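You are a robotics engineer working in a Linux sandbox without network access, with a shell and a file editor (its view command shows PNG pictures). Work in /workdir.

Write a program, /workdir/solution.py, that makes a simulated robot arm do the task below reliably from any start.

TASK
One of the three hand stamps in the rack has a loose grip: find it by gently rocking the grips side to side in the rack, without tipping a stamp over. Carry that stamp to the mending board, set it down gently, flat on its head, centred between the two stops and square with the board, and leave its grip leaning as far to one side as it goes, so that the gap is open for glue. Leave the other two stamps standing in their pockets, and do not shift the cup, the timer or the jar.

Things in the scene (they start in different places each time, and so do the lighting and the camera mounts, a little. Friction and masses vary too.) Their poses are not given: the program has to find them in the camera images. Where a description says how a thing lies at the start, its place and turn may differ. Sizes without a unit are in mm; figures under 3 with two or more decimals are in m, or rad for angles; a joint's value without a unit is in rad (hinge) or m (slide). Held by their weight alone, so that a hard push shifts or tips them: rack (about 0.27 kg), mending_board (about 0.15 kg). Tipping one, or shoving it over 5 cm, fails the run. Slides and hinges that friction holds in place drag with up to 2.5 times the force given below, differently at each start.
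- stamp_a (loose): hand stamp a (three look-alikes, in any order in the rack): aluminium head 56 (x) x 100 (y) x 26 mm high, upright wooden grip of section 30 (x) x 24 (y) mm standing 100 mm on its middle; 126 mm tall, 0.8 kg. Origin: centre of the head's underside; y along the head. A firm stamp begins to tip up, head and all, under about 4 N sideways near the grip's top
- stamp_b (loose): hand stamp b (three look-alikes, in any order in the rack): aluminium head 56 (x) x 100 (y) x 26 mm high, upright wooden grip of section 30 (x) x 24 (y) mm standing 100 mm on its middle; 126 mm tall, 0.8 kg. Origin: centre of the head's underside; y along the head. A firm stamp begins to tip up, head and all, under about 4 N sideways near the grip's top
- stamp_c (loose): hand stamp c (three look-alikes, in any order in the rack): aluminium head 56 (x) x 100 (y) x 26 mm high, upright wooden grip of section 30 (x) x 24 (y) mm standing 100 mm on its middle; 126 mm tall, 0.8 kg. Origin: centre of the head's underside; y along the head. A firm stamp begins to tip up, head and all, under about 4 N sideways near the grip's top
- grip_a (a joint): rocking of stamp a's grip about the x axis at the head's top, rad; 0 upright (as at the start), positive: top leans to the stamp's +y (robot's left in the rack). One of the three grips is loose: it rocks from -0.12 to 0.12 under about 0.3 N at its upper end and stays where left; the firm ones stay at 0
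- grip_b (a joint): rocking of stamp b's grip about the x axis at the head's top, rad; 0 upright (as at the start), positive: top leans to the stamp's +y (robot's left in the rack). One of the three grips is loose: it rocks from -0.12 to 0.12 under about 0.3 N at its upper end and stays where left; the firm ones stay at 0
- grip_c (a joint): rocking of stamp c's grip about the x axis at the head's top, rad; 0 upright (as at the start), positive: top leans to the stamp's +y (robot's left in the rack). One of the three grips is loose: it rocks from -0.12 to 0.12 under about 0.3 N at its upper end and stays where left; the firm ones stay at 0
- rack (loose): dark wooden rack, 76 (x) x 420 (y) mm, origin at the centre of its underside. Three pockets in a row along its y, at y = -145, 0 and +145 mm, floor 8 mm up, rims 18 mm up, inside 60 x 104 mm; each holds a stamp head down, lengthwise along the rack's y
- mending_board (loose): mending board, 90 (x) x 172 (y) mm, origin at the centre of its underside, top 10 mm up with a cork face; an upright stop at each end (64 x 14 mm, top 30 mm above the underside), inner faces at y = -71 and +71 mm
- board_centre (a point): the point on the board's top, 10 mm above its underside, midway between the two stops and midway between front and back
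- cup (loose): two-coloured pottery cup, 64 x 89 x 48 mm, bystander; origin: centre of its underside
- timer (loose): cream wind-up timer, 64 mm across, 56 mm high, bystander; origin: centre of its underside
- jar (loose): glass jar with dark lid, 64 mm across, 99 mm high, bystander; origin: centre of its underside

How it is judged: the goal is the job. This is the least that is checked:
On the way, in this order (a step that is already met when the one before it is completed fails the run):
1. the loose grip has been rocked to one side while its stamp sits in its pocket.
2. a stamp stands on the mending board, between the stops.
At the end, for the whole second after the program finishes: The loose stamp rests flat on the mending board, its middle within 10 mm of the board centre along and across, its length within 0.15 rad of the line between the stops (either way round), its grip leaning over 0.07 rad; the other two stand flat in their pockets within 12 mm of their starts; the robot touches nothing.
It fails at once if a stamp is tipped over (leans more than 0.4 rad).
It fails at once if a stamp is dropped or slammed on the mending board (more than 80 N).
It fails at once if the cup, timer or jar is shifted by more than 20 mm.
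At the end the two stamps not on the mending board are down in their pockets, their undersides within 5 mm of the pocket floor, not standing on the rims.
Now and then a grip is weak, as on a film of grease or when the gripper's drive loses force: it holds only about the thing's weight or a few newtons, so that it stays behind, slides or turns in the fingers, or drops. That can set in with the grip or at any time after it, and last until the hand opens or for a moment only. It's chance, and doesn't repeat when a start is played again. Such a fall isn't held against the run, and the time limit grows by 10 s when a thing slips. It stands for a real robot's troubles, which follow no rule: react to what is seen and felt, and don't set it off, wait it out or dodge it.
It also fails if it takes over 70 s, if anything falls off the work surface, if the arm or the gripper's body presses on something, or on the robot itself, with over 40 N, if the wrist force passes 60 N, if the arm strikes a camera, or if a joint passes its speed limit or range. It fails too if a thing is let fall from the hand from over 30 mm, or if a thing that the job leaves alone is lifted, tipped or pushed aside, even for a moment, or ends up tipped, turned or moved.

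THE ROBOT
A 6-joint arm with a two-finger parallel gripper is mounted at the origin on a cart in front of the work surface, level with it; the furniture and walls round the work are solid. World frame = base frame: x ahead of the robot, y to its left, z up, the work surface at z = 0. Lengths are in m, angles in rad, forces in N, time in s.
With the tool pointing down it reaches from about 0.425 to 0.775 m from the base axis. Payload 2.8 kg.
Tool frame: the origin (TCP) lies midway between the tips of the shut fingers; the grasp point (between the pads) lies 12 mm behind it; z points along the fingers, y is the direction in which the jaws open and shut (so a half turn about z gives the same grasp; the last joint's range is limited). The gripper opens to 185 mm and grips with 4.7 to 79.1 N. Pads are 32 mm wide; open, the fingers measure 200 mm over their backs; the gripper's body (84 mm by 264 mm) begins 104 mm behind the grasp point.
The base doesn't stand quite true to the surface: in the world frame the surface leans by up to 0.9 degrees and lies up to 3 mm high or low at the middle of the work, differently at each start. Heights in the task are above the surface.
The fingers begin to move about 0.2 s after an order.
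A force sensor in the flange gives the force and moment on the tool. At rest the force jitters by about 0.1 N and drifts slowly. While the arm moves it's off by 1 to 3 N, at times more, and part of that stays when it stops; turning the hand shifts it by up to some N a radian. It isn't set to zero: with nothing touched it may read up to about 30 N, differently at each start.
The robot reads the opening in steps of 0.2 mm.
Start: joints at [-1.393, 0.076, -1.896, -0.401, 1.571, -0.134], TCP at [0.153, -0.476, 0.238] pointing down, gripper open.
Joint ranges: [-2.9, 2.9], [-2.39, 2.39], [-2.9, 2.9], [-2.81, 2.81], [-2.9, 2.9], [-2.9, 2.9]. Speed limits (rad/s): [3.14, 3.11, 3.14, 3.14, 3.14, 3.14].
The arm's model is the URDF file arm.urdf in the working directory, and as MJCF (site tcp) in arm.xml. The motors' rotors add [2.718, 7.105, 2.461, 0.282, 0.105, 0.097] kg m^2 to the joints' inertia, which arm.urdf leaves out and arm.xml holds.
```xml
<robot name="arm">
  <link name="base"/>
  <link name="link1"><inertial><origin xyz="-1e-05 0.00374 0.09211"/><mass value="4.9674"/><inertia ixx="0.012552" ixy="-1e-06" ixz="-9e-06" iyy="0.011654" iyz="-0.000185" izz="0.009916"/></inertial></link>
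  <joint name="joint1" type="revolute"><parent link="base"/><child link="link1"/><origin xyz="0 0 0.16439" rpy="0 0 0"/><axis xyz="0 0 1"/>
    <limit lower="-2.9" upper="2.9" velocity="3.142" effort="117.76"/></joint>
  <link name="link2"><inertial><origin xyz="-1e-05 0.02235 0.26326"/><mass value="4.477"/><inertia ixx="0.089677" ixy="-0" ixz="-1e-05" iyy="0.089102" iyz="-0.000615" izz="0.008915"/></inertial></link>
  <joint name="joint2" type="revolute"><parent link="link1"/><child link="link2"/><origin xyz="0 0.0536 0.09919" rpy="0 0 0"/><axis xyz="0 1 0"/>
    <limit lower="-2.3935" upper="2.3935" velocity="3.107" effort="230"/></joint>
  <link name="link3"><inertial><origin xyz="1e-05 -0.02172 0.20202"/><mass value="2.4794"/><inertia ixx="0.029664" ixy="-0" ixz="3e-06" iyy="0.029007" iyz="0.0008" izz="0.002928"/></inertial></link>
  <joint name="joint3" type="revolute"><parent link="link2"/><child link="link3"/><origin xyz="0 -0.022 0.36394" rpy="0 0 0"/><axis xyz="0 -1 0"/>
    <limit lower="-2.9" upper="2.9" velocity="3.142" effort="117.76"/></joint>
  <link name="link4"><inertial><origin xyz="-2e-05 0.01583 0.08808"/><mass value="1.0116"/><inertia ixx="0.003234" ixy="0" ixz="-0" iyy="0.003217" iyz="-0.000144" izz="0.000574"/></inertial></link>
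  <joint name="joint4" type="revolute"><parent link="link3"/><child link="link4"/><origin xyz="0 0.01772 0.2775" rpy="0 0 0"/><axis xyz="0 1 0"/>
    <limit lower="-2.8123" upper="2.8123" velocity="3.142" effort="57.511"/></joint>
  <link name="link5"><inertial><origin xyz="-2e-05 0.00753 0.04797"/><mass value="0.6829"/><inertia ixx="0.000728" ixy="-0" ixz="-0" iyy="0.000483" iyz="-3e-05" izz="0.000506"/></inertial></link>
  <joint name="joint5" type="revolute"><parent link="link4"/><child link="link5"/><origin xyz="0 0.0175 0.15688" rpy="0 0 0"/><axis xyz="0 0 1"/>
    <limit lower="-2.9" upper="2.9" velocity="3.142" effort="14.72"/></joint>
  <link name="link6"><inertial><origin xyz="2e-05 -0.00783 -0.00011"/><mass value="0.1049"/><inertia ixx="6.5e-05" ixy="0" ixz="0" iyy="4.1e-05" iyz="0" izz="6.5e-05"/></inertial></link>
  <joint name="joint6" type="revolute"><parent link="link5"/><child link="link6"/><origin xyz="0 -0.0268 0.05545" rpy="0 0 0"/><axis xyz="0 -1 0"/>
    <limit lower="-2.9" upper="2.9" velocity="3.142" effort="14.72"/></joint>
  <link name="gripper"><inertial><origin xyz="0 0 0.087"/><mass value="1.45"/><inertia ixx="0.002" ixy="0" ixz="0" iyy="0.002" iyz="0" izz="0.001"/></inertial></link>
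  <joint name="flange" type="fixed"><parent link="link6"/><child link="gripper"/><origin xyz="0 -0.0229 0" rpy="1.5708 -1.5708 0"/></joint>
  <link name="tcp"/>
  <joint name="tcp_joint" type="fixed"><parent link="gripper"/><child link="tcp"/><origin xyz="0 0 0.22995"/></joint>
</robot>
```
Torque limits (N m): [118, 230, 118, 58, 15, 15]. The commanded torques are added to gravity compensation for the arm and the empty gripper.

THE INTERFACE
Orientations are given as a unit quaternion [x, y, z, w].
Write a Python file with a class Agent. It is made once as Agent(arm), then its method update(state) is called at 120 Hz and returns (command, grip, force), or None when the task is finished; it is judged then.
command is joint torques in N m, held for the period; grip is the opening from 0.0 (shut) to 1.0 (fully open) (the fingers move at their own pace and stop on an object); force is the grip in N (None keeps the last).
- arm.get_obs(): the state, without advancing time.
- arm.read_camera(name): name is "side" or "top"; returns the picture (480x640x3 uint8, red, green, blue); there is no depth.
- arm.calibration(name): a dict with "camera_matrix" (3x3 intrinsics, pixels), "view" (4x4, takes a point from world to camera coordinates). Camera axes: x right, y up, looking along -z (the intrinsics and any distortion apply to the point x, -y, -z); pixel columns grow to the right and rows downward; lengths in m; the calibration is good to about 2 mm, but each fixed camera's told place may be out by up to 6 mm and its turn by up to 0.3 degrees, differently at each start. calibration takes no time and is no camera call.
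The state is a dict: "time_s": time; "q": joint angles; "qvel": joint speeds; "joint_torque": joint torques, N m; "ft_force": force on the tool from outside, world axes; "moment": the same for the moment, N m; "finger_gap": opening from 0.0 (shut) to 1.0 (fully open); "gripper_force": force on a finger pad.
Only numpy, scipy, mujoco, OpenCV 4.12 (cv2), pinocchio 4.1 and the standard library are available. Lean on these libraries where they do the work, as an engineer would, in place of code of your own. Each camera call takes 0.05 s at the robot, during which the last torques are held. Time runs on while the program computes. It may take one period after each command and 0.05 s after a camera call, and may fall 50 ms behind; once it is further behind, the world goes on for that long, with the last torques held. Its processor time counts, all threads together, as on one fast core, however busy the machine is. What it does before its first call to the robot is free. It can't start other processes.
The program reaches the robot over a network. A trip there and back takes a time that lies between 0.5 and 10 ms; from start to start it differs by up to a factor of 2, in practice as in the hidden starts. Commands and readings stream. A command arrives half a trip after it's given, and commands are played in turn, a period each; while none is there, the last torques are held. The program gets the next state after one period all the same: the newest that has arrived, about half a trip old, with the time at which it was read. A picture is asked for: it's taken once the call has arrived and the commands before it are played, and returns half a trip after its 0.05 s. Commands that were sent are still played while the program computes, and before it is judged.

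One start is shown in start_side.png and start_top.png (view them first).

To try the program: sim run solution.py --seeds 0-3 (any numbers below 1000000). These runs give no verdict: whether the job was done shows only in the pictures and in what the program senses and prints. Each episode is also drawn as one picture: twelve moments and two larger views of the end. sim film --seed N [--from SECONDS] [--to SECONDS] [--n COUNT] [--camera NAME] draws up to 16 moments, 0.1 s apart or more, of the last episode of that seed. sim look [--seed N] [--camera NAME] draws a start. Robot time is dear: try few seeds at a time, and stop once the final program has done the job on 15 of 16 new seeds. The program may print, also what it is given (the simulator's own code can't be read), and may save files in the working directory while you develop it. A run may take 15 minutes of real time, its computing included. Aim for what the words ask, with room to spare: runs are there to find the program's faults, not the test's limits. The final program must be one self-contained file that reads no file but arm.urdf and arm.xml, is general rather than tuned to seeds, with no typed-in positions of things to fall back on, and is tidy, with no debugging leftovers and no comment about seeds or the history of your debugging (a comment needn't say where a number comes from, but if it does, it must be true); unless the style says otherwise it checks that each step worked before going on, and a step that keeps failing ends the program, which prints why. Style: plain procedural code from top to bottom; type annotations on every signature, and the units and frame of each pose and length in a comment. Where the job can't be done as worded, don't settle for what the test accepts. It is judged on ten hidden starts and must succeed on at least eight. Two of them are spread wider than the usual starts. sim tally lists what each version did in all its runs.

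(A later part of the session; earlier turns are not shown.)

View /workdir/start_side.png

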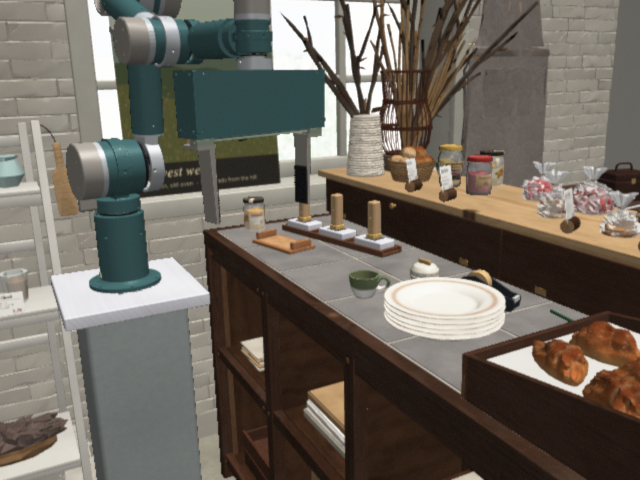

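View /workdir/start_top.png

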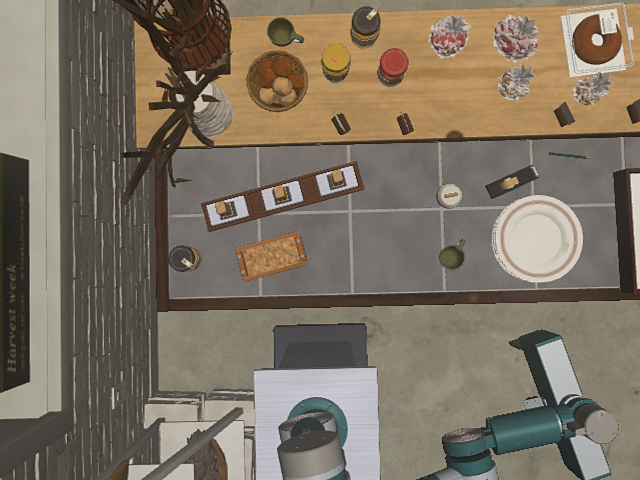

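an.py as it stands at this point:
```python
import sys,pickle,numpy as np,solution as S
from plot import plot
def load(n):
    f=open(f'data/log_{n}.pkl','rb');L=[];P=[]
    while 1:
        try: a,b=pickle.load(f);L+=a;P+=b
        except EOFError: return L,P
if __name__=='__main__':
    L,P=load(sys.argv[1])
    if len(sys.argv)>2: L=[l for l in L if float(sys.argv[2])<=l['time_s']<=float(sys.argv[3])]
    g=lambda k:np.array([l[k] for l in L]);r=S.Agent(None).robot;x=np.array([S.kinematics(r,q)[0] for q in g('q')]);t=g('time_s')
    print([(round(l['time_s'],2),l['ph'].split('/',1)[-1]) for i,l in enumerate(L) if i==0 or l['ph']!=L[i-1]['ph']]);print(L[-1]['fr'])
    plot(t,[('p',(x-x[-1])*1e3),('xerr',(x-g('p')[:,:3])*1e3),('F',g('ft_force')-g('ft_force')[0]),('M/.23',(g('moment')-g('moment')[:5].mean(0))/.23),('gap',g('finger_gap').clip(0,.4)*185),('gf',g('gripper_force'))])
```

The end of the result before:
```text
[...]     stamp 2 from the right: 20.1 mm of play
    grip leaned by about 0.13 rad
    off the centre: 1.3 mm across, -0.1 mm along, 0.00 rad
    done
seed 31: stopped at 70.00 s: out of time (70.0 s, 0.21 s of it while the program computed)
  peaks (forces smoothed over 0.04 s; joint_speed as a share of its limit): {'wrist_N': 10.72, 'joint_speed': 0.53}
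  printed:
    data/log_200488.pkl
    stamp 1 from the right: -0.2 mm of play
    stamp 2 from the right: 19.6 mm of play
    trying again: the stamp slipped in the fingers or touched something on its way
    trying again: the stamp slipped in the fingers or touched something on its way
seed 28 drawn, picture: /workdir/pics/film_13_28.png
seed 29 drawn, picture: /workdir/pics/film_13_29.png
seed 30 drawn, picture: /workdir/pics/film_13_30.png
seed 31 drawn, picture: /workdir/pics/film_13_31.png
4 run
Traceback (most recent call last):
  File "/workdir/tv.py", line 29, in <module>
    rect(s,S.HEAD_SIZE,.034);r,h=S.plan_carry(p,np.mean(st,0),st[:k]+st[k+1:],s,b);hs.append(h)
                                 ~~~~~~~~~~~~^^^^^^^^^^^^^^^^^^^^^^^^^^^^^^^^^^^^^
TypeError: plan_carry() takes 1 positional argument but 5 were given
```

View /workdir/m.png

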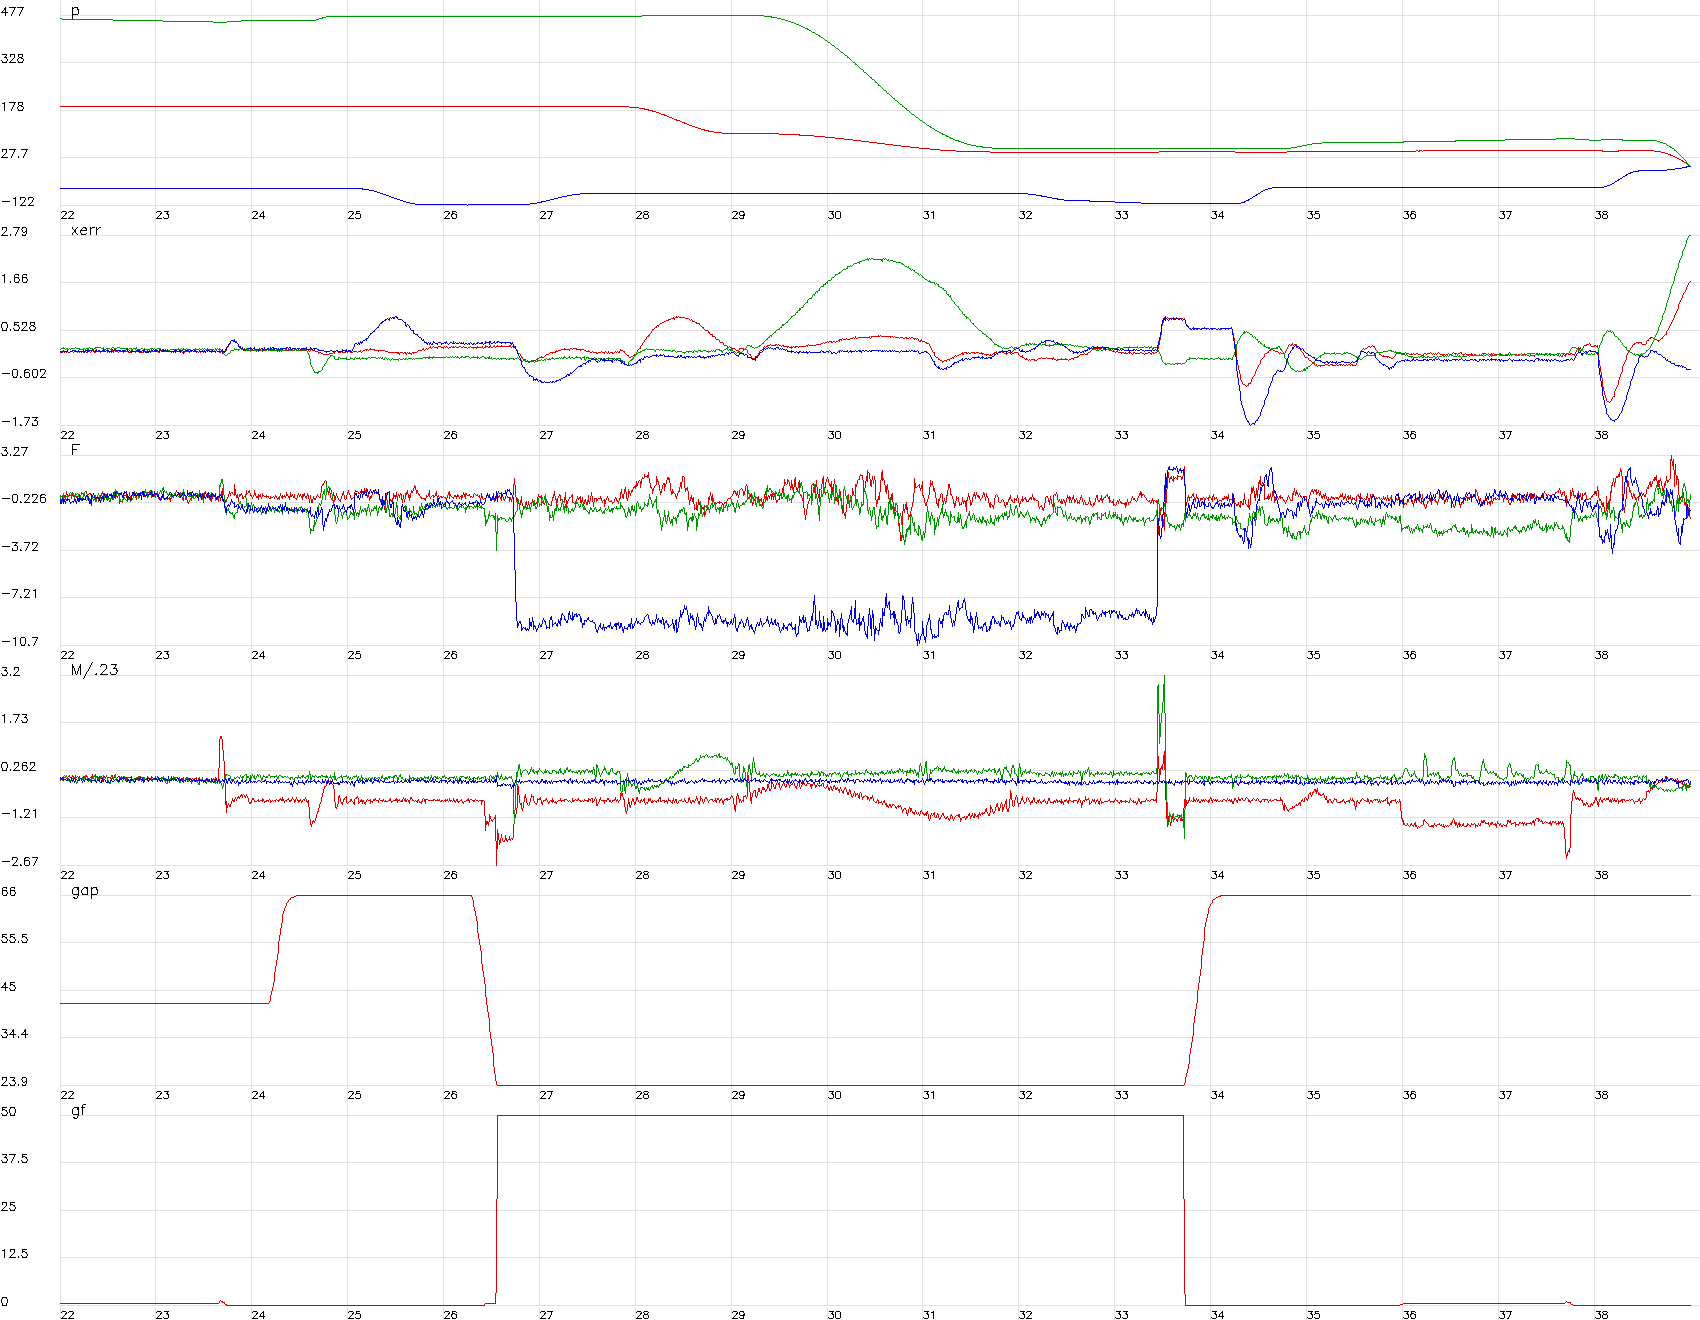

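```bash
cd /workdir; python3 an.py 802324 20 36; cp m.png m2.png;  python3 an.py 200488 20 56
```

View /workdir/m2.png

View /workdir/m.png

```text
[(20.0, 'prepare_for_glue/carry_to_board/grasp/set_fingers/wait'), (20.6, 'prepare_for_glue/carry_to_board/follow_route/move'), (21.52, 'prepare_for_glue/carry_to_board/follow_route/move_loaded/wait'), (21.67, 'prepare_for_glue/carry_to_board/follow_route/move_loaded/move'), (22.98, 'prepare_for_glue/carry_to_board/follow_route/move_loaded/wait'), (23.12, 'prepare_for_glue/carry_to_board/follow_route/move_loaded/move'), (24.43, 'prepare_for_glue/carry_to_board/follow_route/wait'), (24.63, 'prepare_for_glue/carry_to_board/follow_route/lower_until_supported'), (28.54, 'prepare_for_glue/carry_to_board/release/set_fingers/wait'), (29.24, 'prepare_for_glue/look_again/travel/move'), (31.43, 'prepare_for_glue/look_again/wait'), (31.52, 'prepare_for_glue/carry_to_board/grasp/travel/move'), (33.08, 'prepare_for_glue/carry_to_board/grasp/straddle/wait'), (33.23, 'prepare_for_glue/carry_to_board/grasp/straddle/move'), (34.52, 'prepare_for_glue/carry_to_board/grasp/wait'), (34.73, 'prepare_for_glue/carry_to_board/grasp/set_fingers/wait'), (35.33, 'prepare_for_glue/carry_to_board/follow_route/move')]
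[ 6.00828198 10.37049701  7.41449443  1.18641211  0.67700111  0.72970329]
[(20.0, 'prepare_for_glue/carry_to_board/follow_route/move'), (20.49, 'prepare_for_glue/carry_to_board/follow_route/move_loaded/wait'), (20.64, 'prepare_for_glue/carry_to_board/follow_route/move_loaded/move'), (22.04, 'prepare_for_glue/carry_to_board/follow_route/move_loaded/wait'), (22.19, 'prepare_for_glue/carry_to_board/follow_route/move_loaded/move'), (23.94, 'prepare_for_glue/carry_to_board/follow_route/wait'), (24.14, 'prepare_for_glue/carry_to_board/follow_route/lower_until_supported'), (27.99, 'prepare_for_glue/carry_to_board/release/set_fingers/wait'), (28.69, 'prepare_for_glue/look_again/travel/move'), (30.97, 'prepare_for_glue/look_again/wait'), (31.07, 'prepare_for_glue/carry_to_board/grasp/travel/move'), (32.71, 'prepare_for_glue/carry_to_board/grasp/straddle/wait'), (32.86, 'prepare_for_glue/carry_to_board/grasp/straddle/move'), (34.15, 'prepare_for_glue/carry_to_board/grasp/wait'), (34.35, 'prepare_for_glue/carry_to_board/grasp/set_fingers/wait'), (34.95, 'prepare_for_glue/carry_to_board/follow_route/move'), (36.81, 'prepare_for_glue/carry_to_board/follow_route/move_loaded/wait'), (36.96, 'prepare_for_glue/carry_to_board/follow_route/move_loaded/move'), (37.88, 'prepare_for_glue/carry_to_board/follow_route/wait'), (38.08, 'prepare_for_glue/carry_to_board/follow_route/lower_until_supported'), (50.55, 'prepare_for_glue/carry_to_board/release/set_fingers/wait'), (51.25, 'prepare_for_glue/look_again/travel/move'), (53.6, 'prepare_for_glue/look_again/wait'), (53.7, 'prepare_for_glue/carry_to_board/grasp/travel/move'), (55.43, 'prepare_for_glue/carry_to_board/grasp/straddle/wait'), (55.58, 'prepare_for_glue/carry_to_board/grasp/straddle/move')]
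[5.06202541 8.97058754 6.18077844 2.58193104 1.08206284 0.71666789]
```

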